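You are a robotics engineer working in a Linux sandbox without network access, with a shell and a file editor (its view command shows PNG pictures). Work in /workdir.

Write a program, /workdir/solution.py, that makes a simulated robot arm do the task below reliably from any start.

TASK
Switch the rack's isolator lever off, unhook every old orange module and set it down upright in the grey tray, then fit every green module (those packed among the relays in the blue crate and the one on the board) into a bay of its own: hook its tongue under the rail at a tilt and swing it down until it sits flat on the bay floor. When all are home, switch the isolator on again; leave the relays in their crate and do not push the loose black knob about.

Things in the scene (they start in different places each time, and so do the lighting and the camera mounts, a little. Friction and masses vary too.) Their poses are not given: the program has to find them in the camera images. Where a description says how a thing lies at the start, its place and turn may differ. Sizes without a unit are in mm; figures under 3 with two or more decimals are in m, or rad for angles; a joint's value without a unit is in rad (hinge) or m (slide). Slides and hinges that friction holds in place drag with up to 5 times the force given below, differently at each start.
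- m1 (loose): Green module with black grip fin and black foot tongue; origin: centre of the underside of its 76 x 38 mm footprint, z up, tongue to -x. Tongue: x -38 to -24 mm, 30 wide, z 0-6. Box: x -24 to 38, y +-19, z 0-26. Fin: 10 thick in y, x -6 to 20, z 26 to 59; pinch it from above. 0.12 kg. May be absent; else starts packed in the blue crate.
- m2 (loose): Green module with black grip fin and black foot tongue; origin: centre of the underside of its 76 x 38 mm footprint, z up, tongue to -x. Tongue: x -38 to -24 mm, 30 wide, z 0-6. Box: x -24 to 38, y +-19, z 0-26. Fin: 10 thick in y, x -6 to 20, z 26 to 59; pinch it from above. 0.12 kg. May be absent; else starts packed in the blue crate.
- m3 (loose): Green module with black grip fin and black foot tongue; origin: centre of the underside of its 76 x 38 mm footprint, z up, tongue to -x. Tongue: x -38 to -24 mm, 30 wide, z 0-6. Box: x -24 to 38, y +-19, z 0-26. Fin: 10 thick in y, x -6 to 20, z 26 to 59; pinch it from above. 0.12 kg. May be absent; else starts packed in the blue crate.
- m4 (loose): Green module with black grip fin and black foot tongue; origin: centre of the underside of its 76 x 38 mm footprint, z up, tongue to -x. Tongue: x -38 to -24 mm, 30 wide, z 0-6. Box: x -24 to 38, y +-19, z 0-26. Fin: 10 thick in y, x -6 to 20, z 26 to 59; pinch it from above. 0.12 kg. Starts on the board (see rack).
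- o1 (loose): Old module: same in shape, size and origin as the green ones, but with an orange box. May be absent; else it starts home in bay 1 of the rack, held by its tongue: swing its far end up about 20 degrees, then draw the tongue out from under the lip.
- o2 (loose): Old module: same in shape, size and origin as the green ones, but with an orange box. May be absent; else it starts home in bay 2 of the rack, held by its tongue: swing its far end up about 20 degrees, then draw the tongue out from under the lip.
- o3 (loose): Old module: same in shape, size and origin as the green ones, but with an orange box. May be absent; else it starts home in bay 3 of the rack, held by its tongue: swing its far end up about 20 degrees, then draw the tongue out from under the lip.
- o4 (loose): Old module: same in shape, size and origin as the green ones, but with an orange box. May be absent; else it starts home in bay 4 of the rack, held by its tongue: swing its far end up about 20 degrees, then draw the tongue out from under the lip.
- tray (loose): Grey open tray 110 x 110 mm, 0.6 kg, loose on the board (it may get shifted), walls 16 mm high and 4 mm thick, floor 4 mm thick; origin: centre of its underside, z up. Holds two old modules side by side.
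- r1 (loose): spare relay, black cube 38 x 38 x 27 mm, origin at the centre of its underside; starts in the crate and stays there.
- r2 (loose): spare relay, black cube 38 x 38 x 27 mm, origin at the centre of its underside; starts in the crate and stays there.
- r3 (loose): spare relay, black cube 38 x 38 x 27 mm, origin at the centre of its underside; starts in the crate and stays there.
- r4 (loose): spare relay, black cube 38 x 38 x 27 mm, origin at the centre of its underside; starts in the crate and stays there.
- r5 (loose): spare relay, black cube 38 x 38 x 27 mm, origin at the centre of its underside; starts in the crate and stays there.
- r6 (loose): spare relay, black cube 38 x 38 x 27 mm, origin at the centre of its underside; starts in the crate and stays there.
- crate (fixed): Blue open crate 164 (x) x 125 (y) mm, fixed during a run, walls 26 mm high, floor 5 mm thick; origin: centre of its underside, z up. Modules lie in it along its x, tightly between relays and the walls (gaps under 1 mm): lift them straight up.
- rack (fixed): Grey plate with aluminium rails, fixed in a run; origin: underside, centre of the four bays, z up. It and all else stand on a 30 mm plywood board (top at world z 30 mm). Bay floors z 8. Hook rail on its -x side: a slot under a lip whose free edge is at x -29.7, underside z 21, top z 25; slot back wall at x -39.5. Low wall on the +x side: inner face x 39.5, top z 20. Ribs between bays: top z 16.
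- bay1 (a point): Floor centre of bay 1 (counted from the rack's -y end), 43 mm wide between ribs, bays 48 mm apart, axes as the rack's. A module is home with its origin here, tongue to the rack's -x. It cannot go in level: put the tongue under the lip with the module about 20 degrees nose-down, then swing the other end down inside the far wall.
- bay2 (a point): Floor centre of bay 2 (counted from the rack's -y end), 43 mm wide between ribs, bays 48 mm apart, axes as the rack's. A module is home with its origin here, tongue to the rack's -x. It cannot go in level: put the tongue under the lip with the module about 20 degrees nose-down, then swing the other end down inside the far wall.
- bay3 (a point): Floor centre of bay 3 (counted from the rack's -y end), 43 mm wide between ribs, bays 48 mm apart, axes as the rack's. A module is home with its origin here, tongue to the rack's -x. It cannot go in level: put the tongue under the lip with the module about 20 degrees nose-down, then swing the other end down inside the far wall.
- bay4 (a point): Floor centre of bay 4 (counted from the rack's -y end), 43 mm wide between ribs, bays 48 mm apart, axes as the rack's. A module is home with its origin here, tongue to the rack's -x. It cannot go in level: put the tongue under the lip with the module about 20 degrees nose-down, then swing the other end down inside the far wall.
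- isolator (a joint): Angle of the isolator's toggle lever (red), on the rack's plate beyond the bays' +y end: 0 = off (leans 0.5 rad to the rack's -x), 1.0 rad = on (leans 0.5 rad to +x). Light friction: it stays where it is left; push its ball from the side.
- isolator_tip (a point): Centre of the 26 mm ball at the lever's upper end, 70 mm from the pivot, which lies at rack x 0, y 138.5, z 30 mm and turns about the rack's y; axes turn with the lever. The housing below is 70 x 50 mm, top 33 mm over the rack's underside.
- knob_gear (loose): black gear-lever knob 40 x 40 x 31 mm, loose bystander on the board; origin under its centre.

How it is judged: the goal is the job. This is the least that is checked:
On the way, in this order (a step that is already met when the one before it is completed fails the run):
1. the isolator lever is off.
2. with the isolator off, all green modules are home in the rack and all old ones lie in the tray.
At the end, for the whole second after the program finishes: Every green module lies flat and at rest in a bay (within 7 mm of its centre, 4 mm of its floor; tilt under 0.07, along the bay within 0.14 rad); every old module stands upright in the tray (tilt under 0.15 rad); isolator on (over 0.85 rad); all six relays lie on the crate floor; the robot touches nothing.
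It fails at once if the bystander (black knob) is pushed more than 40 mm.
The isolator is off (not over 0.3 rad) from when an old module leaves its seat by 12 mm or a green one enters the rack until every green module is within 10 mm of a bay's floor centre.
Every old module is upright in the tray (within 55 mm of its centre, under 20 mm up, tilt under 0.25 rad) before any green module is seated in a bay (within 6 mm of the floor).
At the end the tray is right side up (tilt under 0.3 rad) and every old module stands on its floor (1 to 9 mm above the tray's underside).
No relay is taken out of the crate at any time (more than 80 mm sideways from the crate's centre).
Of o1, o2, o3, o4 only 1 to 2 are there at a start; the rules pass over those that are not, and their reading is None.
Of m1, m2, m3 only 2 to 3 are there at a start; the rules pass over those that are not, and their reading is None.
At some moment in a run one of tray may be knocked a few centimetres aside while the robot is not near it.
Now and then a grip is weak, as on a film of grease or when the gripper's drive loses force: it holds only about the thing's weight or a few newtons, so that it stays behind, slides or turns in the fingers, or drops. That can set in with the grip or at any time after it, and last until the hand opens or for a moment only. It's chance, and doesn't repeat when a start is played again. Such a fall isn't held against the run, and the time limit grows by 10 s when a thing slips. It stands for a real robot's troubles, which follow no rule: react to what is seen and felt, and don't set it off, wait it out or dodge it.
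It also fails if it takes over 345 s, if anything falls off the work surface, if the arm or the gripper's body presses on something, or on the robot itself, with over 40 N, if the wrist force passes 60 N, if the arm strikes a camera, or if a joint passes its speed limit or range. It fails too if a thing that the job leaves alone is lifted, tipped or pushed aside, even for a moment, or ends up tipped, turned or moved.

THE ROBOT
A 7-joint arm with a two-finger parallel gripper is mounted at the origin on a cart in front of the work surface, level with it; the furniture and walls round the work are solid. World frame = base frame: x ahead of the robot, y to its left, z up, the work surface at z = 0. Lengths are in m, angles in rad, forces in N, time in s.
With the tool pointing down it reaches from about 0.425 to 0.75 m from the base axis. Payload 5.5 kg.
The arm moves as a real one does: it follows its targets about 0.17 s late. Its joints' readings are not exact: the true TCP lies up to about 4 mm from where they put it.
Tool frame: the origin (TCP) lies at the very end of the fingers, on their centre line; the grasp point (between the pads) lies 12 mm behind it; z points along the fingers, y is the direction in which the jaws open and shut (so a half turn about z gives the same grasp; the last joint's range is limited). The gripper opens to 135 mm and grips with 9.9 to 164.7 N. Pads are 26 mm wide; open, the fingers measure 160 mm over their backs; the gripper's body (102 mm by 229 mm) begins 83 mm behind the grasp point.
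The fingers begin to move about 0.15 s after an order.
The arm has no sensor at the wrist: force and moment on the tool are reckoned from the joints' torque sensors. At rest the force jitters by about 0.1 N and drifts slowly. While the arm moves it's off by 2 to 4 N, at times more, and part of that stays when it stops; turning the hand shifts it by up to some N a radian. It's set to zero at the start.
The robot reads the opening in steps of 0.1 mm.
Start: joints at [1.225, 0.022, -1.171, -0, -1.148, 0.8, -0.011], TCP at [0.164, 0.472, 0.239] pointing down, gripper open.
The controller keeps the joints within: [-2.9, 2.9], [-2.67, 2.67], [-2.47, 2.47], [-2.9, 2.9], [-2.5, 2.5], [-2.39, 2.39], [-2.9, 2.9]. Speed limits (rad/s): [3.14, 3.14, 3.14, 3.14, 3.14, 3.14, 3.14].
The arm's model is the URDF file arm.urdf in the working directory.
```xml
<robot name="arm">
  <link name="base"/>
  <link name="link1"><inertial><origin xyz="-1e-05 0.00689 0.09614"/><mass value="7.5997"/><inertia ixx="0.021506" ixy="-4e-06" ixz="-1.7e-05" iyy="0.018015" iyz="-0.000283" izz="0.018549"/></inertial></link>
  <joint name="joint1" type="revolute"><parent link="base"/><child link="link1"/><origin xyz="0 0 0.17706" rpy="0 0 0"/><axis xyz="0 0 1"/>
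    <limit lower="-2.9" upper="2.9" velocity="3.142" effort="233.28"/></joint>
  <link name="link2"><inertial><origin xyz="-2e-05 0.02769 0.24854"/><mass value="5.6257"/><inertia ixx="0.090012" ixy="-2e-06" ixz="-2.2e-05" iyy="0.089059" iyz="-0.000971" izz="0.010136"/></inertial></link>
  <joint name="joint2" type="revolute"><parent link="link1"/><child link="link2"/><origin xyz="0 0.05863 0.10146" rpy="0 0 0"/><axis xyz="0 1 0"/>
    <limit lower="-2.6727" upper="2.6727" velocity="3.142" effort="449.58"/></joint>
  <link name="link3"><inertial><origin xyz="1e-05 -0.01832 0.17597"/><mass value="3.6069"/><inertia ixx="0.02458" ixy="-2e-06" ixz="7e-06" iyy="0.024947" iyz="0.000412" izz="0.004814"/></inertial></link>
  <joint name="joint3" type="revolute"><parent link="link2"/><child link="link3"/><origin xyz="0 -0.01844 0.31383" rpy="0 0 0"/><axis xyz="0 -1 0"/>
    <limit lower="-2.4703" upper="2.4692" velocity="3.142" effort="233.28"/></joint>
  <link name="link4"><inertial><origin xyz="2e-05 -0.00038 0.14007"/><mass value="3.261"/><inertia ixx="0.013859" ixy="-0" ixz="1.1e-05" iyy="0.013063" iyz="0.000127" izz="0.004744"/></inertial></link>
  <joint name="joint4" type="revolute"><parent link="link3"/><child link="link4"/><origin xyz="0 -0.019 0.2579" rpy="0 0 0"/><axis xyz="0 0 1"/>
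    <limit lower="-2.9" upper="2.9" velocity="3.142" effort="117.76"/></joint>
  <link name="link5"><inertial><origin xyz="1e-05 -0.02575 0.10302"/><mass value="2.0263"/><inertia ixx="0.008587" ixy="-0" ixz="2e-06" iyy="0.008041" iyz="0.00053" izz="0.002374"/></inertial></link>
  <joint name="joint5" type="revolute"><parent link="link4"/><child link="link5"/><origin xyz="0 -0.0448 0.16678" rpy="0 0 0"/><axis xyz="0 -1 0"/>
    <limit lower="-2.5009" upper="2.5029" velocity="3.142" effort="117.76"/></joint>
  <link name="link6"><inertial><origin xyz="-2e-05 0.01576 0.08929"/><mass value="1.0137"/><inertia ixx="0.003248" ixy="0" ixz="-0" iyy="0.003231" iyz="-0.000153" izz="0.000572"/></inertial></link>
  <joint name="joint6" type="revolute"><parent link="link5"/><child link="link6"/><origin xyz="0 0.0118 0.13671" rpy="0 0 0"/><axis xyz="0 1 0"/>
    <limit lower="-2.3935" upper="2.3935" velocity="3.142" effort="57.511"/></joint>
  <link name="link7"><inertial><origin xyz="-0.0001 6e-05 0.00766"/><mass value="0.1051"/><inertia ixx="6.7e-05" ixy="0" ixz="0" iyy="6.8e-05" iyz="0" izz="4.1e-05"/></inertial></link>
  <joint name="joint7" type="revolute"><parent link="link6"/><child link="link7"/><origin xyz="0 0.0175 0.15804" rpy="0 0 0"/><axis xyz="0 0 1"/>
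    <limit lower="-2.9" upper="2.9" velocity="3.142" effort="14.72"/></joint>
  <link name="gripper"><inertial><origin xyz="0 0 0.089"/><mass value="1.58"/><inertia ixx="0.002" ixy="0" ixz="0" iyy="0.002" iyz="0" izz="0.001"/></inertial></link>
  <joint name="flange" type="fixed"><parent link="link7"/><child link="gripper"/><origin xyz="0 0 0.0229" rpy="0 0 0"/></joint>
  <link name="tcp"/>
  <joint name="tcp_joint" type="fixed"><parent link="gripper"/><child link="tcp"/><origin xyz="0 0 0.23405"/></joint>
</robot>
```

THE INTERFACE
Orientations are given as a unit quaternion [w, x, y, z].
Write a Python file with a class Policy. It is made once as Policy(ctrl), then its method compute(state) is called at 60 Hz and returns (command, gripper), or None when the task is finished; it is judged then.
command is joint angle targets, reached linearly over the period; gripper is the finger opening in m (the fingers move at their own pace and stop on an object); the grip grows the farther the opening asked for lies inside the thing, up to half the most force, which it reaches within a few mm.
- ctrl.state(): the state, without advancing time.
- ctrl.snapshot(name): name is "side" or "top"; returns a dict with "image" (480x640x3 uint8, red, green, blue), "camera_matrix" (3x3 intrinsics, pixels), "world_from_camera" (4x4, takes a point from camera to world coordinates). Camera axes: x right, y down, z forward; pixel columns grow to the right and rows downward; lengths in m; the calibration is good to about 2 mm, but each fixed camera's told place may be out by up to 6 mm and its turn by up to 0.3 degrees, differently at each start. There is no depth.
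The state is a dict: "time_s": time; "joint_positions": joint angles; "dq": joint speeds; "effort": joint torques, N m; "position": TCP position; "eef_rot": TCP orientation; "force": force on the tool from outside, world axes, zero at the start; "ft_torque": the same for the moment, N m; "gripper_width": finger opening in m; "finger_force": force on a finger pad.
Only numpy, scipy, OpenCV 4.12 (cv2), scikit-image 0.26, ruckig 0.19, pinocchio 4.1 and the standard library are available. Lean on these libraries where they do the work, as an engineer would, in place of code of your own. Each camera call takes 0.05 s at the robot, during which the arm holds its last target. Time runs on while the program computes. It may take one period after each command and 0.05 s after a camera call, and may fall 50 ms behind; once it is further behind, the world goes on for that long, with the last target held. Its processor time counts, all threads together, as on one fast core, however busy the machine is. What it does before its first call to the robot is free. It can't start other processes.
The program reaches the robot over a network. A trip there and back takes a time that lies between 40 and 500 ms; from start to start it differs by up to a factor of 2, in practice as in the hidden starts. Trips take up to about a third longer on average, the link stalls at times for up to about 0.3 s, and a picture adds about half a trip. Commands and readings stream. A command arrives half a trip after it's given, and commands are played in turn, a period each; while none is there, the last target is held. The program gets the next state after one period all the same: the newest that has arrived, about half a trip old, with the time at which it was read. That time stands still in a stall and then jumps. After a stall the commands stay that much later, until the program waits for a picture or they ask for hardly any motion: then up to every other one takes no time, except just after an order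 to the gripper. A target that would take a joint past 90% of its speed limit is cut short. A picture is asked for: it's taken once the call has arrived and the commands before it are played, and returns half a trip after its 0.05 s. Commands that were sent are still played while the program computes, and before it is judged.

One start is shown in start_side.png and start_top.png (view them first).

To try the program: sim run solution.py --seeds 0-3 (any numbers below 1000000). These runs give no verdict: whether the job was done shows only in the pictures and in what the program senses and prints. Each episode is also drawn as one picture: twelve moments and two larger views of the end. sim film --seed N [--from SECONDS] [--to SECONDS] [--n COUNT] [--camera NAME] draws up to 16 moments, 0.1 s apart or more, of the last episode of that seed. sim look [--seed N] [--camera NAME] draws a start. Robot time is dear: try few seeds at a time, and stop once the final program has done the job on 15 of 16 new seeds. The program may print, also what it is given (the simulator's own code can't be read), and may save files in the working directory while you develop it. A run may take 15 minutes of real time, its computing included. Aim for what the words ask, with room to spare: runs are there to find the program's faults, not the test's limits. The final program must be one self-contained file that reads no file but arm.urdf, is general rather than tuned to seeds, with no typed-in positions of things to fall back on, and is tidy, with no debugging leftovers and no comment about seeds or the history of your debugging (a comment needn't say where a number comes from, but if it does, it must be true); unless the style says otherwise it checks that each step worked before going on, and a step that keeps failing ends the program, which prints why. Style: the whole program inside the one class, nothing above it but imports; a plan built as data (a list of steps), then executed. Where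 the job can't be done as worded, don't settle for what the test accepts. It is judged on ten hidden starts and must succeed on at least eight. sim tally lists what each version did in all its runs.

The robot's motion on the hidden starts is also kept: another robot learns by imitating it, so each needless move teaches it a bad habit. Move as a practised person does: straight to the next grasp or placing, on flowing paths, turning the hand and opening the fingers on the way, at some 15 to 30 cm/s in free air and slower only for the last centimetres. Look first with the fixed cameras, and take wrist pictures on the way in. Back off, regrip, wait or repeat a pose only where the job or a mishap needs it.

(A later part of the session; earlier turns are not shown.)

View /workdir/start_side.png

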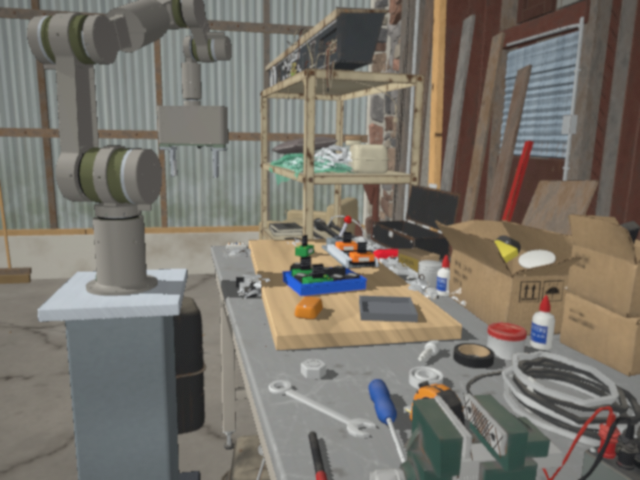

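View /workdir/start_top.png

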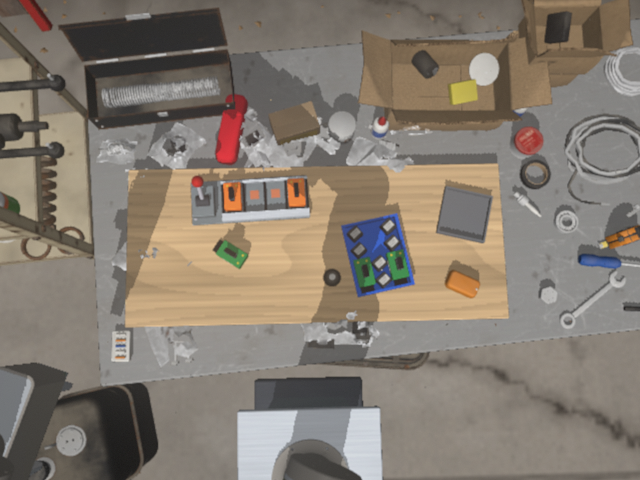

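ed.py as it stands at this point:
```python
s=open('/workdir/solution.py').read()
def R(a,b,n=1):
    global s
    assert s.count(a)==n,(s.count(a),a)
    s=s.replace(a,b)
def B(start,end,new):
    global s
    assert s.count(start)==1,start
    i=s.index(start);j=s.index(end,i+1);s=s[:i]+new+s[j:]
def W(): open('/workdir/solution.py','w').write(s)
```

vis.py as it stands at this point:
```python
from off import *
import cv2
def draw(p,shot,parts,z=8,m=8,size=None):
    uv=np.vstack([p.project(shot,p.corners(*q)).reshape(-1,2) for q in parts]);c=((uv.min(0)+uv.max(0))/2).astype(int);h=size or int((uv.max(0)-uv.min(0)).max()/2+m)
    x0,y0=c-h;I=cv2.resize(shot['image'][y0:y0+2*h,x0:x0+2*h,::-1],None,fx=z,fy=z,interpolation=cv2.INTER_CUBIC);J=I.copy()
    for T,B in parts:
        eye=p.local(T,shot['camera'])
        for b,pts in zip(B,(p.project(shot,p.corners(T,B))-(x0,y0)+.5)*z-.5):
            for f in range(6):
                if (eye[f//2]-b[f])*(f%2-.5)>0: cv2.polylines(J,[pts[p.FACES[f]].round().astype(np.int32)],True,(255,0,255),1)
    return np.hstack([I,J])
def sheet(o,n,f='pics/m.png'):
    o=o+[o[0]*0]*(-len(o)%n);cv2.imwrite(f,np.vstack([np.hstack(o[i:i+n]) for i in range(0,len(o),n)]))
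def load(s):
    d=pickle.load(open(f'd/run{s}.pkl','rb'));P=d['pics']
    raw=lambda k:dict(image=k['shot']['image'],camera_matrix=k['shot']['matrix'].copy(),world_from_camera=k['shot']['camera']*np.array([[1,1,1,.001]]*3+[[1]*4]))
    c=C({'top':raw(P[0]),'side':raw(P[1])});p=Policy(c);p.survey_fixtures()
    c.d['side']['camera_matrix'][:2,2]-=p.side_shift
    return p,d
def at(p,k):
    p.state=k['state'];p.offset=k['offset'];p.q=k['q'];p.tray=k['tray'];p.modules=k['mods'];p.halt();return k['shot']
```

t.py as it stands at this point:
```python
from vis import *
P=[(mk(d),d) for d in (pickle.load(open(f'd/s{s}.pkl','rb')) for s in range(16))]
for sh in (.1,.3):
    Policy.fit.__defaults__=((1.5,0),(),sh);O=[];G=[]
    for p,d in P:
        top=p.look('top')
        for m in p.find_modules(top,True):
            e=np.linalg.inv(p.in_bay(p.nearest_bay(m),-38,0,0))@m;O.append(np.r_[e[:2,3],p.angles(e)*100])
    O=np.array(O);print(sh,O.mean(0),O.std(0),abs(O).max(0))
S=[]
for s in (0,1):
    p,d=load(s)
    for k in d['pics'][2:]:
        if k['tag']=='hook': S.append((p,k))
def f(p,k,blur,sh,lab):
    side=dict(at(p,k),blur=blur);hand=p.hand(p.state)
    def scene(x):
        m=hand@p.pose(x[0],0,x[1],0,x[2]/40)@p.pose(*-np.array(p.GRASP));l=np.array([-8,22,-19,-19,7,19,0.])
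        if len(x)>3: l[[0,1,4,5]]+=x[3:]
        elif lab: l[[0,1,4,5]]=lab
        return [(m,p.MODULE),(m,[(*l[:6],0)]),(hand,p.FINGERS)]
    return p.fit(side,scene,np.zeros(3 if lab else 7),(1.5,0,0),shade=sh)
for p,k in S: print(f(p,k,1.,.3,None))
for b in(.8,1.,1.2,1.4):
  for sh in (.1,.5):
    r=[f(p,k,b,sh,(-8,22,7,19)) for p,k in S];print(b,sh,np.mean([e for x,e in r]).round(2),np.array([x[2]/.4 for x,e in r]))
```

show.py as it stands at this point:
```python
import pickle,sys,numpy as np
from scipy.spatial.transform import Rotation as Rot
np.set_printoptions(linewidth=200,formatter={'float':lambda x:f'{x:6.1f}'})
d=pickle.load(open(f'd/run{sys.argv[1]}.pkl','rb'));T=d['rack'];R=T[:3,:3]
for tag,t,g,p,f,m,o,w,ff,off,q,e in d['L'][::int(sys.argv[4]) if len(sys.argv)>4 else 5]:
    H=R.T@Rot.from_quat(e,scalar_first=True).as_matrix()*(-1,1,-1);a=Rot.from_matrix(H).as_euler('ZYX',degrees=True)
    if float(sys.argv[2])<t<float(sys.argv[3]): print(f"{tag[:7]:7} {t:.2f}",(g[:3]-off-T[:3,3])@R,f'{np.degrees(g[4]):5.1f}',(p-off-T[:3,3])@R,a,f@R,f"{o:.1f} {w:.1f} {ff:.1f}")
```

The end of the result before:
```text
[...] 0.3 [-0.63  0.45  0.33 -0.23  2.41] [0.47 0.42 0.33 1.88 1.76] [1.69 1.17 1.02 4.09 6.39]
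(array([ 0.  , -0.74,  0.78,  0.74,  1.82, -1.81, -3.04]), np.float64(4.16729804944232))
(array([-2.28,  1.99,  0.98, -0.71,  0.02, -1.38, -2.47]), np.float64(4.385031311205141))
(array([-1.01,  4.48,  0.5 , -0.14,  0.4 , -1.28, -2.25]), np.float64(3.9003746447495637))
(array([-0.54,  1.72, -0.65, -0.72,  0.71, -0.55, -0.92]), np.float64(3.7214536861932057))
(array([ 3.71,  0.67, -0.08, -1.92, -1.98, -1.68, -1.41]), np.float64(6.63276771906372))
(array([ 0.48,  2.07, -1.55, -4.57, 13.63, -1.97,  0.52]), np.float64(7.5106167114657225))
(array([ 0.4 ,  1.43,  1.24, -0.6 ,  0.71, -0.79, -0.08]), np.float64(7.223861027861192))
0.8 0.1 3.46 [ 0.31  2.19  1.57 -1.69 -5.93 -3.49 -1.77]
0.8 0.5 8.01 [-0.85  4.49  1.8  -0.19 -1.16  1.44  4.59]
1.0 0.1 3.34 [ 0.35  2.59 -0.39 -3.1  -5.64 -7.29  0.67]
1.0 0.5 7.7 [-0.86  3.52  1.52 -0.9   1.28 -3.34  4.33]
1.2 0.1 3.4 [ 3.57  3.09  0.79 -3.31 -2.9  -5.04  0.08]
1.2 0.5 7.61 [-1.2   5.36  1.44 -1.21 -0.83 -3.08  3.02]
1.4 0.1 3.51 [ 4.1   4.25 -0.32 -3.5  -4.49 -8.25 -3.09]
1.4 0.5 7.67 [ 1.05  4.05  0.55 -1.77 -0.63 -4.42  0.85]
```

```bash
cd /workdir; python - <<'E'
from ed import *
R("backdrop=(), shade=0.1):","backdrop=(), shade=0.1, empty=None):")
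R("            image = image[near]\n","""            if empty is not None:
                background = cv2.GaussianBlur(np.float32(empty[y0:y1, x0:x1]), (0, 0), blur + 0.01)[near]
            image = image[near]
""")
W()
E
cat > t.py <<'E'
from vis import *
S=[];o=[]
for s in (0,1):
    p,d=load(s)
    for k in d['pics'][2:]:
        if k['tag']=='hook': S.append((p,k,d['pics'][1]['shot']['image']))
def f(p,k,ref,blur,sh,lab,show=False):
    side=dict(at(p,k),blur=blur);hand=p.hand(p.state)
    def scene(x):
        m=hand@p.pose(x[0],0,x[1],0,x[2]/40)@p.pose(*-np.array(p.GRASP));l=np.array([-8,22,-19,-19,7,19,0.])
        if len(x)>3: l[[0,1,4,5]]+=x[3:]
        elif lab: l[[0,1,4,5]]=lab
        return [(m,p.MODULE),(m,[(*l[:6],0)]),(hand,p.FINGERS)]
    r=p.fit(side,scene,np.zeros(3 if lab else 7),(1.5,0,0),shade=sh,empty=ref)
    if show: o.append(draw(p,side,scene(r[0]),z=10,size=22))
    return r
for a in S: print(f(*a,1.,.5,None))
for b in(.8,1.,1.2,1.4):
  for sh in (.1,.5,2):
    r=[f(*a,b,sh,(-8,22,6,18),(b,sh)==(1,.5)) for a in S];print(b,sh,np.array([e for x,e in r]),np.array([x[2]/.4 for x,e in r]))
sheet(o,2)
E
OMP_NUM_THREADS=1 python t.py
```

View /workdir/pics/m.png

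```text
(array([ 0.49, -2.27, -0.2 , -0.26,  0.3 , -0.48, -1.67]), np.float64(5.778029439249151))
(array([-1.98,  1.27,  0.96, -1.13, -0.24, -0.85, -1.77]), np.float64(6.791141297335724))
(array([-1.02,  4.21,  0.04, -0.32,  0.06, -0.98, -1.89]), np.float64(5.83629366559395))
(array([-0.54,  1.77, -0.83, -0.7 ,  0.57, -0.49, -1.12]), np.float64(5.1302708561479315))
(array([ 2.21,  0.58, -1.24, -1.37, -0.65, -1.25, -0.88]), np.float64(9.11154112370243))
(array([-1.08,  2.27, -0.61, -1.3 ,  0.62, -0.34, -0.85]), np.float64(10.344905757357786))
(array([-0.91,  1.75,  1.14,  0.28,  2.09, -1.11, -0.32]), np.float64(10.775726826298516))
0.8 0.1 [3.01 3.85 3.13 2.59 4.17 4.48 4.31] [-1.18  3.05 -0.71 -4.28 -6.81 -1.16  1.19]
0.8 0.5 [ 5.87  6.93  6.02  5.45  9.69 10.86 11.42] [-0.01  3.8   1.54 -1.16 -1.52 -0.99  4.46]
0.8 2 [17.16 19.83 17.82 16.93 31.28 36.   39.32] [-0.52  4.41  1.87 -0.08  1.13 -3.61  3.62]
1.0 0.1 [2.94 3.81 3.11 2.5  4.   4.28 4.15] [-0.99  2.43 -1.32 -4.53 -5.91  0.96  0.04]
1.0 0.5 [ 5.83  6.84  5.89  5.2   9.06 10.36 10.92] [-0.84  3.73  0.9  -1.82 -2.9  -2.48  2.79]
1.0 2 [16.65 18.95 17.15 16.22 29.17 34.3  36.79] [-0.8   4.31  1.66 -0.34  0.71 -3.63  4.15]
1.2 0.1 [3.27 3.84 3.19 2.59 3.96 4.18 4.2 ] [-1.27  3.51 -1.87 -5.93 -5.32  0.39 -0.83]
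1.2 0.5 [ 5.88  6.76  5.9   5.35  8.79  9.85 10.49] [-0.95  3.2   0.98 -1.61 -2.66 -3.84  1.53]
1.2 2 [16.51 18.59 16.83 16.4  27.82 32.69 35.69] [-1.32  4.3   1.07 -1.71 -0.69 -5.18  4.37]
1.4 0.1 [3.51 4.33 3.61 2.78 4.01 4.16 4.26] [-0.01  2.42 -1.5  -5.1  -5.58  1.72 -0.08]
1.4 0.5 [ 6.15  7.34  6.34  5.48  8.63  9.69 10.43] [-0.91  3.67 -0.7  -2.15 -2.39 -1.7   2.28]
1.4 2 [16.92 19.46 17.23 16.75 26.89 31.66 34.42] [-1.17  4.91  0.37 -0.93 -0.81 -9.13  3.81]
```

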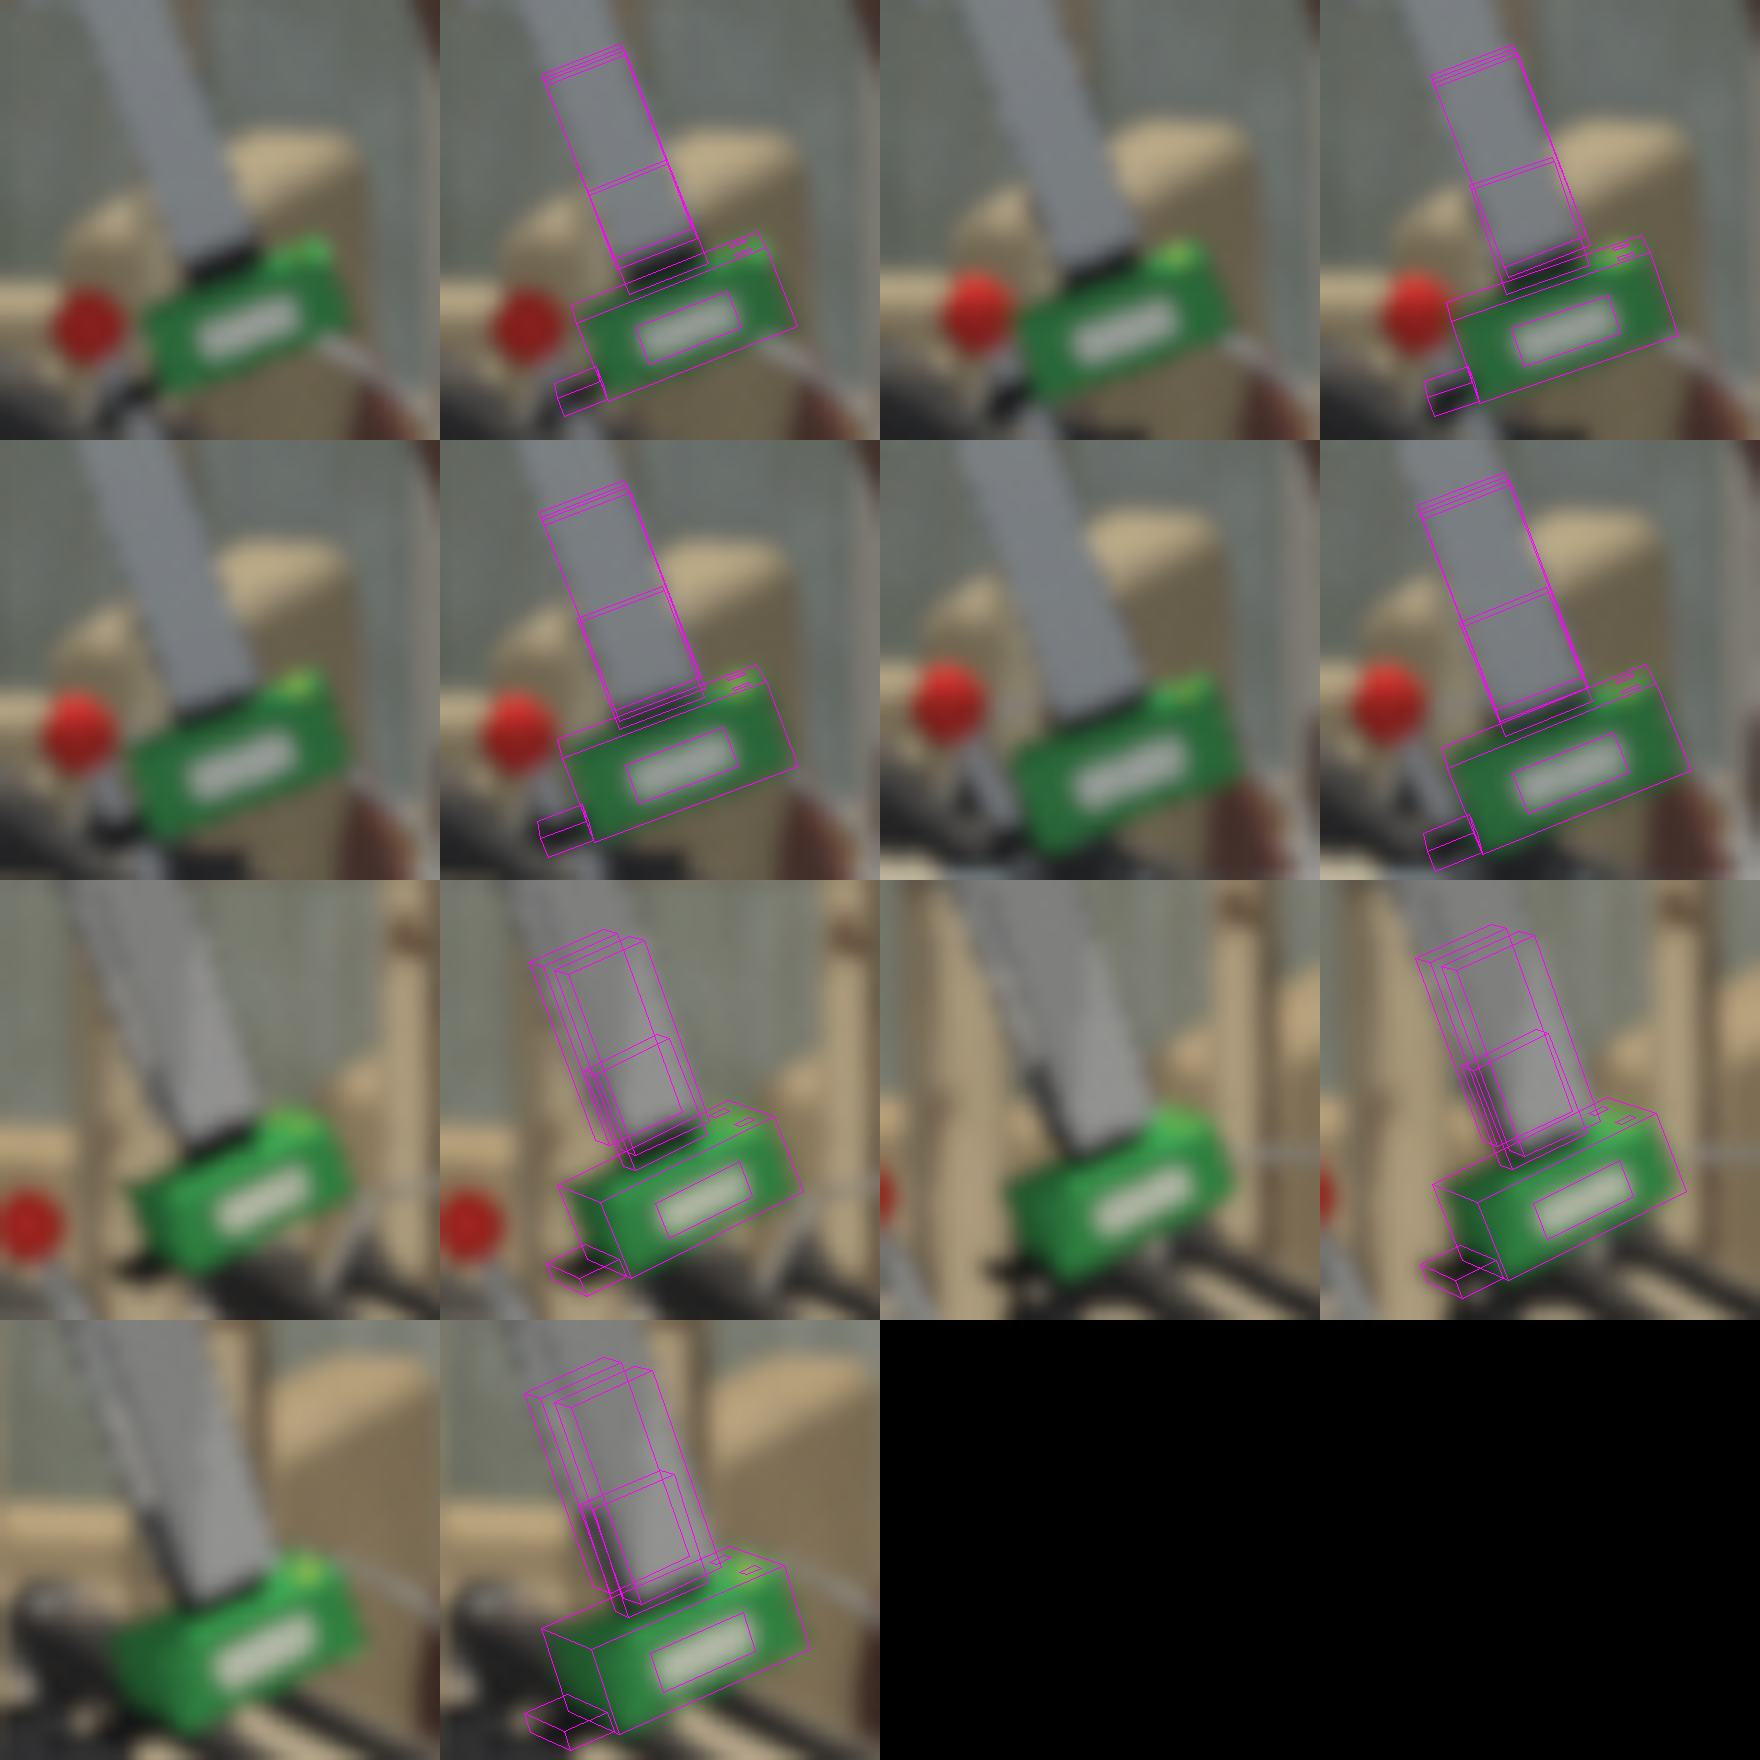

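```bash
cd /workdir; python show.py 0 60.1 61.8 2 | cut -c1-150; python show.py 1 41.2 42.8 2| cut -c1-150; python show.py 1 7.2 8.6 3 | cut -c1-150
```

```text
pinch   60.12 [ -55.3 -298.2   37.0]   0.0 [ -55.3 -298.0   36.8] [  15.7    0.0    0.0] [   4.4   -1.7   -0.2] 10.4 22.9 0.0
pinch   60.16 [ -55.3 -298.2   37.0]   0.0 [ -55.3 -298.0   36.8] [  15.7    0.0    0.0] [   4.5   -1.7   -0.2] 9.5 22.0 0.0
pinch   60.19 [ -55.3 -298.2   37.0]   0.0 [ -55.3 -298.0   36.8] [  15.7    0.0    0.0] [   4.5   -1.7   -0.2] 9.2 21.2 0.0
pinch   60.23 [ -55.3 -298.2   37.0]   0.0 [ -55.3 -298.0   36.8] [  15.7    0.0    0.0] [   4.4   -1.7   -0.2] 9.2 20.3 0.0
pinch   60.26 [ -55.3 -298.2   37.0]   0.0 [ -55.3 -298.0   36.8] [  15.7    0.0    0.0] [   4.4   -1.7   -0.1] 9.2 19.4 0.0
pinch   60.28 [ -55.3 -298.2   37.0]   0.0 [ -55.3 -298.0   36.8] [  15.7    0.0    0.0] [   4.4   -1.7   -0.2] 9.2 18.8 0.0
pinch   60.32 [ -55.3 -298.2   37.0]   0.0 [ -55.3 -298.0   36.8] [  15.7    0.0    0.0] [   4.4   -1.6   -0.2] 9.2 17.9 0.0
pinch   60.33 [ -55.3 -298.2   37.0]   0.0 [ -55.3 -298.0   36.8] [  15.7    0.0    0.0] [   4.4   -1.7   -0.2] 9.2 17.6 0.0
pinch   60.37 [ -55.3 -298.2   37.0]   0.0 [ -55.3 -298.0   36.8] [  15.7    0.0    0.0] [   4.3   -1.6   -0.2] 9.2 16.6 0.0
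pinch   60.40 [ -55.3 -298.2   37.0]   0.0 [ -55.3 -298.0   36.8] [  15.7    0.0    0.0] [   4.3   -1.7   -0.2] 9.2 15.7 0.0
pinch   60.44 [ -55.3 -298.2   37.0]   0.0 [ -55.3 -298.0   36.8] [  15.7    0.0    0.0] [   4.4   -1.7   -0.3] 9.2 14.7 0.0
pinch   60.48 [ -55.3 -298.2   37.0]   0.0 [ -55.3 -298.0   36.8] [  15.7    0.0    0.0] [   4.4   -1.7   -0.3] 9.2 13.6 0.0
pinch   60.52 [ -55.3 -298.2   37.0]   0.0 [ -55.3 -298.0   36.8] [  15.7    0.0    0.0] [   4.1   -0.5    0.4] 9.2 12.7 1.1
pinch   60.54 [ -55.3 -298.2   37.0]   0.0 [ -55.4 -297.9   36.8] [  15.7    0.0    0.0] [   1.9    8.0    6.9] 9.2 12.1 5.1
pinch   60.58 [ -55.3 -298.2   37.0]   0.0 [ -55.4 -297.7   36.8] [  15.7    0.0    0.1] [  -2.0   17.5   15.5] 9.2 11.3 10.4
pinch   60.61 [ -55.3 -298.2   37.0]   0.0 [ -55.5 -297.3   36.8] [  15.7    0.0    0.1] [  -5.9   16.6   18.6] 9.2 10.5 10.6
lift    60.64 [ -55.3 -298.1   37.0]   0.0 [ -55.5 -297.0   36.8] [  15.7    0.0    0.1] [  -8.1   14.5   19.0] 9.2 10.0 19.4
lift    60.67 [ -55.4 -297.9   37.0]   0.0 [ -55.6 -296.9   36.8] [  15.8    0.0    0.1] [  -8.6   14.7   18.8] 9.2 9.9 29.8
lift    60.71 [ -55.4 -297.7   37.1]   0.0 [ -55.6 -296.9   36.8] [  15.8    0.0    0.1] [  -8.6   14.8   18.9] 9.2 9.9 31.2
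lift    60.75 [ -55.5 -297.5   37.4]   0.0 [ -55.6 -296.9   36.8] [  15.8    0.0    0.1] [  -8.6   14.7   18.9] 9.2 9.9 31.4
lift    60.78 [ -55.6 -297.3   37.9]   0.0 [ -55.6 -296.9   36.8] [  15.8    0.0    0.1] [  -8.5   14.8   18.9] 9.2 9.9 31.4
lift    60.83 [ -55.6 -297.1   38.6]   0.0 [ -55.5 -296.9   36.8] [  15.8    0.0    0.1] [  -8.6   14.7   18.9] 9.2 9.9 31.4
lift    60.86 [ -55.6 -297.0   39.7]   0.0 [ -55.6 -296.9   36.8] [  15.8    0.0    0.1] [  -8.6   14.7   18.9] 9.2 9.9 31.4
lift    60.88 [ -55.6 -297.0   41.0]   0.0 [ -55.6 -296.9   36.8] [  15.8    0.0    0.1] [  -8.6   14.7   18.9] 9.2 9.9 31.4
lift    60.92 [ -55.6 -297.0   42.6]   0.0 [ -55.5 -296.9   36.8] [  15.8    0.0    0.1] [  -8.5   14.7   19.0] 9.2 9.9 31.4
lift    60.96 [ -55.6 -297.0   44.4]   0.0 [ -55.6 -296.9   36.8] [  15.8    0.0    0.1] [  -8.6   14.7   19.0] 9.2 9.9 31.4
lift    60.99 [ -55.6 -297.0   46.4]   0.0 [ -55.5 -296.9   36.8] [  15.8    0.0    0.1] [  -8.5   14.7   18.9] 9.2 9.9 31.4
lift    61.02 [ -55.6 -297.0   48.7]   0.0 [ -55.6 -296.9   36.8] [  15.8    0.0    0.1] [  -8.5   14.7   18.9] 9.2 9.9 31.4
lift    61.05 [ -55.6 -297.0   51.1]   0.0 [ -55.5 -296.9   36.8] [  15.8    0.0    0.1] [  -8.5   14.8   19.0] 9.2 9.9 31.4
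lift    61.08 [ -55.6 -297.0   53.8]   0.0 [ -55.5 -296.9   36.8] [  15.8    0.0    0.1] [  -8.5   14.7   19.0] 9.2 9.9 31.4
lift    61.09 [ -55.6 -297.0   56.6]   0.0 [ -55.5 -296.9   36.8] [  15.8    0.0    0.1] [  -8.5   14.6   19.0] 9.2 9.9 31.4
lift    61.12 [ -55.6 -297.0   59.5]   0.0 [ -55.5 -296.8   36.8] [  15.8    0.0    0.1] [  -8.2   11.6   16.9] 9.2 9.9 30.4
lift    61.17 [ -55.6 -297.0   62.7]   0.0 [ -55.5 -296.8   36.8] [  15.8    0.0    0.1] [  -7.9    9.8   15.6] 9.2 9.9 30.4
lift    61.21 [ -55.6 -297.0   66.0]   0.0 [ -55.5 -296.8   36.8] [  15.8    0.0    0.1] [  -3.5    9.1   13.4] 9.2 9.9 30.4
lift    61.25 [ -55.6 -297.0   69.6]   0.0 [ -55.6 -296.8   36.8] [  15.8    0.0    0.1] [  -0.3    8.9   11.9] 9.2 9.9 30.4
lift    61.28 [ -55.6 -297.0   73.6]   0.0 [ -55.6 -296.8   36.8] [  15.8    0.0    0.1] [   2.6    7.2    1.0] 9.2 9.9 30.6
lift    61.32 [ -55.6 -297.0   77.8]   0.0 [ -55.6 -296.8   37.0] [  15.8    0.0    0.1] [   3.2    6.6   -3.0] 9.2 9.9 30.3
lift    61.35 [ -55.6 -297.0   82.3]   0.0 [ -55.7 -296.8   37.4] [  15.8    0.0    0.1] [   2.9    6.5   -3.3] 9.2 9.9 30.2
lift    61.38 [ -55.6 -297.0   86.9]   0.0 [ -55.8 -296.8   38.0] [  15.8    0.0    0.2] [   2.9    5.3   -3.6] 9.2 9.9 29.8
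hook    61.41 [ -55.6 -296.9   91.7]  -0.0 [ -55.9 -296.8   39.1] [  15.8    0.1    0.2] [   2.6    4.9   -4.4] 9.2 9.9 29.9
hook    61.42 [ -55.5 -296.6   96.3]  -0.0 [ -55.9 -296.8   39.8] [  15.8    0.1    0.2] [   2.5    4.5   -5.1] 9.2 9.9 30.1
hook    61.45 [ -55.3 -295.7  100.7]  -0.1 [ -55.8 -296.8   40.8] [  15.8    0.1    0.2] [   1.8    4.6   -4.6] 9.2 9.9 30.0
hook    61.48 [ -54.7 -293.7  104.5]  -0.3 [ -55.8 -296.8   42.4] [  15.8    0.1    0.2] [   1.7    4.8   -5.4] 9.2 9.9 30.0
hook    61.56 [ -53.8 -290.4  107.7]  -0.6 [ -55.8 -296.8   46.8] [  15.8    0.1    0.2] [   1.7    4.3   -6.1] 9.2 9.9 30.0
hook    61.57 [ -52.4 -285.5  110.2]  -1.0 [ -55.8 -296.8   47.4] [  15.8    0.1    0.2] [   1.5    4.4   -6.0] 9.2 9.9 30.0
hook    61.60 [ -50.6 -279.1  111.9]  -1.6 [ -55.8 -296.8   49.7] [  15.8    0.2    0.2] [   2.2    4.9   -6.0] 9.2 9.9 29.9
hook    61.66 [ -48.5 -271.5  113.1]  -2.3 [ -55.7 -296.8   54.6] [  15.8    0.2    0.2] [   2.2    4.1   -5.4] 9.2 9.9 29.8
hook    61.69 [ -46.1 -263.1  113.9]  -3.0 [ -55.7 -296.8   57.9] [  15.8    0.2    0.2] [   0.9    2.8   -5.8] 9.2 9.9 29.2
hook    61.70 [ -43.6 -254.2  114.5]  -3.8 [ -55.6 -296.9   58.8] [  15.8    0.2    0.2] [   1.3   -3.3   -5.4] 9.2 9.9 28.6
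hook    61.71 [ -41.1 -245.2  115.1]  -4.6 [ -55.5 -297.0   59.7] [  15.8    0.2    0.2] [   2.9   -4.2   -5.2] 9.2 9.9 29.1
hook    61.74 [ -38.6 -236.2  115.6]  -5.4 [ -54.9 -297.0   63.7] [  15.8    0.1    0.2] [   3.6   -2.3   -4.5] 9.2 9.9 29.3
pinch   41.21 [-120.4 -281.1   37.0]   0.0 [-120.3 -281.0   36.9] [ -12.2   -0.0    0.0] [  -2.6    2.0    1.2] 9.2 17.0 0.0
pinch   41.24 [-120.4 -281.1   37.0]   0.0 [-120.3 -281.0   36.9] [ -12.2   -0.0    0.0] [  -2.6    2.1    1.2] 9.2 16.2 0.0
pinch   41.27 [-120.4 -281.1   37.0]   0.0 [-120.3 -281.0   36.9] [ -12.2   -0.0    0.0] [  -2.5    2.0    1.3] 9.2 15.3 0.0
pinch   41.30 [-120.4 -281.1   37.0]   0.0 [-120.3 -281.0   36.9] [ -12.2   -0.0    0.0] [  -2.6    2.1    1.3] 9.2 14.7 0.0
pinch   41.34 [-120.4 -281.1   37.0]   0.0 [-120.3 -281.0   36.9] [ -12.2   -0.0    0.0] [  -2.5    2.1    1.3] 9.2 13.6 0.0
pinch   41.37 [-120.4 -281.1   37.0]   0.0 [-120.3 -281.0   36.9] [ -12.2   -0.0    0.0] [  -2.6    2.0    1.3] 9.2 12.9 0.0
pinch   41.41 [-120.4 -281.1   37.0]   0.0 [-120.3 -281.0   36.9] [ -12.2   -0.0    0.0] [  -2.6    2.1    1.3] 9.2 11.8 0.0
pinch   41.43 [-120.4 -281.1   37.0]   0.0 [-120.3 -281.0   36.9] [ -12.2   -0.0    0.0] [  -2.7    2.6    1.3] 9.2 11.2 0.3
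pinch   41.47 [-120.4 -281.1   37.0]   0.0 [-120.2 -280.8   37.0] [ -12.2   -0.0    0.0] [  -0.9   13.5    9.5] 9.2 10.4 5.8
lift    41.50 [-120.4 -281.1   37.0]   0.0 [-120.2 -280.7   37.0] [ -12.2   -0.0    0.1] [   0.1   19.6   12.6] 9.2 10.0 22.4
lift    41.54 [-120.4 -281.1   37.0]   0.0 [-120.2 -280.6   36.9] [ -12.2   -0.0    0.1] [  -2.2   14.9    8.9] 9.2 9.9 29.6
lift    41.58 [-120.4 -281.1   37.1]   0.0 [-120.2 -280.6   36.9] [ -12.2   -0.0    0.1] [  -2.2   14.9    8.8] 9.2 9.9 30.2
lift    41.61 [-120.4 -281.0   37.4]   0.0 [-120.2 -280.6   36.9] [ -12.2   -0.0    0.1] [  -2.2   14.8    8.8] 9.2 9.9 30.2
lift    41.64 [-120.3 -280.9   37.9]   0.0 [-120.2 -280.6   36.9] [ -12.2   -0.0    0.1] [  -2.1   14.9    8.8] 9.2 9.9 30.2
lift    41.67 [-120.3 -280.8   38.6]   0.0 [-120.2 -280.6   36.9] [ -12.2   -0.0    0.1] [  -2.1   14.8    8.8] 9.2 9.9 30.2
lift    41.71 [-120.3 -280.7   39.7]   0.0 [-120.2 -280.6   36.9] [ -12.2   -0.0    0.1] [  -2.1   14.8    8.8] 9.2 9.9 30.2
lift    41.73 [-120.3 -280.6   41.0]   0.0 [-120.2 -280.6   36.9] [ -12.2   -0.0    0.1] [  -2.2   14.8    8.8] 9.2 9.9 30.2
lift    41.75 [-120.3 -280.5   42.6]   0.0 [-120.2 -280.6   36.9] [ -12.2   -0.0    0.1] [  -2.2   14.8    8.9] 9.2 9.9 30.2
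lift    41.80 [-120.3 -280.5   44.4]   0.0 [-120.2 -280.6   36.9] [ -12.2   -0.0    0.1] [  -2.2   14.8    8.9] 9.2 9.9 30.2
lift    41.84 [-120.3 -280.5   46.4]   0.0 [-120.2 -280.6   36.9] [ -12.2   -0.0    0.1] [  -2.2   14.8    8.8] 9.2 9.9 30.2
lift    41.88 [-120.3 -280.5   48.7]   0.0 [-120.2 -280.6   36.9] [ -12.2   -0.0    0.1] [  -2.1   14.8    8.9] 9.2 9.9 30.2
lift    41.91 [-120.3 -280.5   51.1]   0.0 [-120.2 -280.6   37.0] [ -12.2   -0.0    0.1] [  -2.2   14.8    8.9] 9.2 9.9 30.2
lift    41.94 [-120.3 -280.5   53.8]   0.0 [-120.2 -280.6   36.9] [ -12.2   -0.0    0.1] [  -2.1   14.9    8.8] 9.2 9.9 30.2
lift    41.97 [-120.3 -280.5   56.6]   0.0 [-120.2 -280.6   36.9] [ -12.2   -0.0    0.1] [  -2.1   14.8    8.9] 9.2 9.9 30.2
lift    42.00 [-120.3 -280.5   59.5]   0.0 [-120.2 -280.6   37.0] [ -12.2   -0.0    0.1] [  -0.9   13.1    1.2] 9.2 9.9 30.3
lift    42.04 [-120.3 -280.5   62.7]   0.0 [-120.3 -280.6   37.3] [ -12.2    0.0    0.1] [  -0.6   11.6   -3.0] 9.2 9.9 30.2
lift    42.07 [-120.3 -280.5   66.0]   0.0 [-120.3 -280.5   37.7] [ -12.2    0.0    0.1] [  -1.3   11.2   -2.9] 9.2 9.9 30.3
lift    42.11 [-120.3 -280.5   69.6]   0.0 [-120.3 -280.5   38.8] [ -12.2    0.0    0.1] [  -0.6   10.0   -3.2] 9.2 9.9 30.1
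lift    42.14 [-120.3 -280.5   73.6]   0.0 [-120.4 -280.5   39.9] [ -12.2    0.0    0.1] [  -1.5    9.6   -3.6] 9.2 9.9 30.0
lift    42.17 [-120.3 -280.5   77.8]   0.0 [-120.4 -280.5   41.3] [ -12.2    0.1    0.1] [  -1.6    8.6   -3.2] 9.2 9.9 30.0
lift    42.21 [-120.3 -280.5   82.3]   0.0 [-120.4 -280.5   43.0] [ -12.2    0.1    0.1] [  -2.1    8.8   -3.8] 9.2 9.9 30.0
lift    42.23 [-120.3 -280.5   86.9]   0.0 [-120.4 -280.5   44.3] [ -12.2    0.1    0.1] [  -2.5    8.1   -4.1] 9.2 9.9 30.0
hook    42.27 [-120.2 -280.5   91.7]  -0.0 [-120.4 -280.5   46.8] [ -12.2    0.1    0.1] [  -1.7    8.0   -4.2] 9.2 9.9 30.0
hook    42.31 [-120.1 -280.2   96.3]  -0.0 [-120.3 -280.6   49.0] [ -12.2    0.1    0.1] [  -0.9    8.3   -3.8] 9.2 9.9 30.0
hook    42.34 [-119.6 -279.4  100.6]  -0.1 [-120.3 -280.6   51.5] [ -12.2    0.2    0.1] [  -1.1    8.1   -3.8] 9.2 9.9 30.0
hook    42.37 [-118.5 -277.6  104.5]  -0.3 [-120.3 -280.6   53.5] [ -12.2    0.2    0.1] [  -1.4    8.0   -3.6] 9.2 9.9 30.0
hook    42.41 [-116.7 -274.6  107.7]  -0.6 [-120.2 -280.6   57.1] [ -12.2    0.2    0.1] [  -1.9    7.4   -4.0] 9.2 9.9 29.6
hook    42.44 [-114.0 -270.3  110.1]  -1.0 [-120.0 -280.9   60.4] [ -12.2    0.2    0.1] [  -3.9   -0.7   -3.6] 9.2 9.9 29.1
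hook    42.46 [-110.5 -264.6  111.9]  -1.5 [-119.8 -280.9   62.3] [ -12.2    0.2    0.1] [  -2.3    3.1   -3.9] 9.2 9.9 29.4
hook    42.51 [-106.4 -257.8  113.1]  -2.2 [-119.6 -281.1   69.3] [ -12.2    0.1    0.1] [  -2.0    2.1   -3.7] 9.2 9.9 29.3
hook    42.52 [-101.7 -250.3  113.9]  -2.9 [-119.6 -281.1   71.9] [ -12.2    0.1    0.1] [  -2.2    0.8   -4.2] 9.2 9.9 29.3
hook    42.55 [ -96.9 -242.4  114.4]  -3.7 [-119.7 -281.0   75.8] [ -12.2    0.1    0.1] [  -2.5    1.5   -3.1] 9.2 9.9 29.3
hook    42.61 [ -92.0 -234.4  115.0]  -4.4 [-119.8 -280.9   85.2] [ -12.2    0.1    0.1] [  -3.2    1.7   -2.1] 9.2 9.9 29.3
hook    42.64 [ -87.1 -226.4  115.5]  -5.2 [-119.6 -280.7   90.1] [ -12.1   -0.0    0.0] [  -4.2    0.1   -0.1] 9.2 9.9 29.3
hook    42.66 [ -82.1 -218.3  116.0]  -6.0 [-119.3 -280.3   92.3] [ -12.1   -0.1    0.0] [  -4.0    0.4   -1.4] 9.2 9.9 29.3
hook    42.71 [ -77.2 -210.3  116.5]  -6.7 [-117.1 -278.2   97.7] [ -12.0   -0.5   -0.1] [  -4.3   -1.0   -2.0] 9.2 9.9 29.3
hook    42.74 [ -72.3 -202.3  117.0]  -7.5 [-114.9 -275.8  101.1] [ -11.9   -0.9   -0.2] [  -5.9   -0.6   -4.4] 9.2 9.9 29.3
hook    42.76 [ -67.4 -194.3  117.5]  -8.3 [-113.4 -274.2  103.1] [ -11.7   -1.1   -0.2] [  -4.5   -2.6   -3.2] 9.2 9.9 29.3
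hook    42.78 [ -62.5 -186.3  118.0]  -9.1 [-111.3 -271.1  106.1] [ -11.5   -1.5   -0.3] [  -2.2   -5.2    0.2] 9.2 9.9 29.3
pinch   7.25 [   7.0  -24.0   42.0]   0.0 [   6.9  -24.0   41.8] [   0.0    0.0    0.0] [  -1.1    1.4    1.1] 25.5 31.8 0.0
pinch   7.28 [   7.0  -24.0   42.0]   0.0 [   6.9  -24.0   41.8] [  -0.0    0.0    0.0] [  -1.1    1.4    1.1] 24.6 31.3 0.0
pinch   7.35 [   7.0  -24.0   42.0]   0.0 [   6.9  -24.0   41.8] [  -0.0    0.0    0.0] [  -1.2    1.4    1.2] 23.7 30.2 0.0
pinch   7.40 [   7.0  -24.0   42.0]   0.0 [   6.9  -24.0   41.8] [   0.0    0.0    0.0] [  -1.1    1.4    1.2] 22.8 29.2 0.0
pinch   7.45 [   7.0  -24.0   42.0]   0.0 [   6.9  -24.0   41.8] [  -0.0    0.0    0.0] [  -1.1    1.2    1.3] 21.9 28.5 0.2
pinch   7.49 [   7.0  -24.0   42.0]   0.0 [   6.9  -24.0   41.8] [  -0.0    0.0    0.0] [  -1.2    1.4    1.3] 21.0 27.7 0.1
pinch   7.53 [   7.0  -24.0   42.0]   0.0 [   6.9  -24.0   41.8] [  -0.0    0.0    0.0] [  -1.3    1.3    1.4] 20.1 27.2 0.2
pinch   7.60 [   7.0  -14.9   42.0]   0.0 [   6.9  -14.8   41.8] [  -0.0    0.0    0.0] [  -1.2    1.0    1.5] 19.2 25.7 0.2
pinch   7.65 [   7.0  -15.3   42.0]   0.0 [   6.9  -14.8   41.8] [  -0.0    0.0    0.0] [  -1.2    0.9    1.5] 18.3 24.8 0.2
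pinch   7.70 [   7.0  -16.5   42.0]   0.0 [   6.9  -14.8   41.8] [  -0.0    0.0    0.0] [  -1.1    0.9    1.6] 17.4 23.9 0.2
pinch   7.74 [   7.0  -18.6   42.0]   0.0 [   6.9  -14.8   41.8] [  -0.0    0.0    0.0] [  -1.4    0.6    2.1] 16.5 23.3 0.4
pinch   7.80 [   7.0  -21.0   42.0]   0.0 [   6.9  -14.9   41.8] [  -0.0    0.0    0.0] [  -1.1   -1.3    3.6] 15.6 22.2 1.3
pinch   7.83 [   7.0  -22.8   42.0]   0.0 [   6.9  -14.9   41.8] [  -0.0    0.0    0.0] [  -1.4   -2.2    4.5] 14.7 21.6 1.4
pinch   7.90 [   7.0  -23.8   42.0]   0.0 [   7.0  -15.2   41.8] [  -0.0    0.0   -0.0] [  -1.2   -1.9    5.6] 13.8 20.4 2.2
pinch   7.95 [   7.0  -24.0   42.0]   0.0 [   7.0  -15.7   41.8] [  -0.0    0.0   -0.0] [  -1.6   -2.1    4.2] 12.9 19.5 1.5
pinch   8.00 [   7.0  -24.0   42.0]   0.0 [   7.0  -16.6   41.7] [   0.0    0.0    0.0] [  -0.0    0.7    1.5] 12.0 18.6 0.2
pinch   8.03 [   7.0  -24.0   42.0]   0.0 [   6.9  -17.5   41.5] [   0.0    0.1    0.0] [  -1.2    1.0    1.1] 11.1 17.9 0.2
pinch   8.10 [   7.0  -24.0   42.0]   0.0 [   6.6  -19.6   41.1] [   0.0    0.1   -0.0] [  -1.8    1.5    1.3] 10.2 16.8 0.0
pinch   8.15 [   7.0  -24.0   42.0]   0.0 [   6.5  -21.1   41.2] [   0.0    0.1   -0.0] [  -1.3    2.1    1.2] 9.3 15.9 0.0
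pinch   8.18 [   7.0  -24.0   42.0]   0.0 [   6.6  -21.8   41.4] [   0.0    0.1    0.0] [  -1.3    1.6    1.2] 9.2 15.5 0.0
pinch   8.25 [   7.0  -24.0   42.0]   0.0 [   6.8  -23.0   41.9] [  -0.0    0.0    0.0] [  -2.3    2.5    0.5] 9.2 14.0 0.0
pinch   8.30 [   7.0  -24.0   42.0]   0.0 [   6.9  -23.4   42.1] [  -0.0    0.0    0.0] [  -2.6    1.9    0.5] 9.2 13.1 0.1
pinch   8.34 [   7.0  -24.0   42.0]   0.0 [   6.9  -23.6   42.2] [  -0.0   -0.0    0.0] [  -2.3    1.7    0.3] 9.2 12.5 0.1
pinch   8.40 [   7.0  -24.0   42.0]   0.0 [   7.0  -23.8   42.3] [  -0.0   -0.0    0.0] [  -2.6    2.0    0.4] 9.2 11.3 0.1
pinch   8.45 [   7.0  -24.0   42.0]   0.0 [   7.0  -23.8   42.3] [   0.0   -0.0    0.0] [  -2.6    2.1    0.1] 9.2 10.4 0.1
lift    8.49 [   7.0  -24.0   42.0]   0.0 [   7.0  -23.9   42.4] [   0.0   -0.0    0.0] [  -2.7    2.4    1.4] 9.2 9.9 21.5
lift    8.54 [   7.0  -24.0   42.0]   0.0 [   7.0  -23.9   42.4] [   0.0   -0.0    0.0] [  -2.6    2.0    0.6] 9.2 9.9 29.3
```

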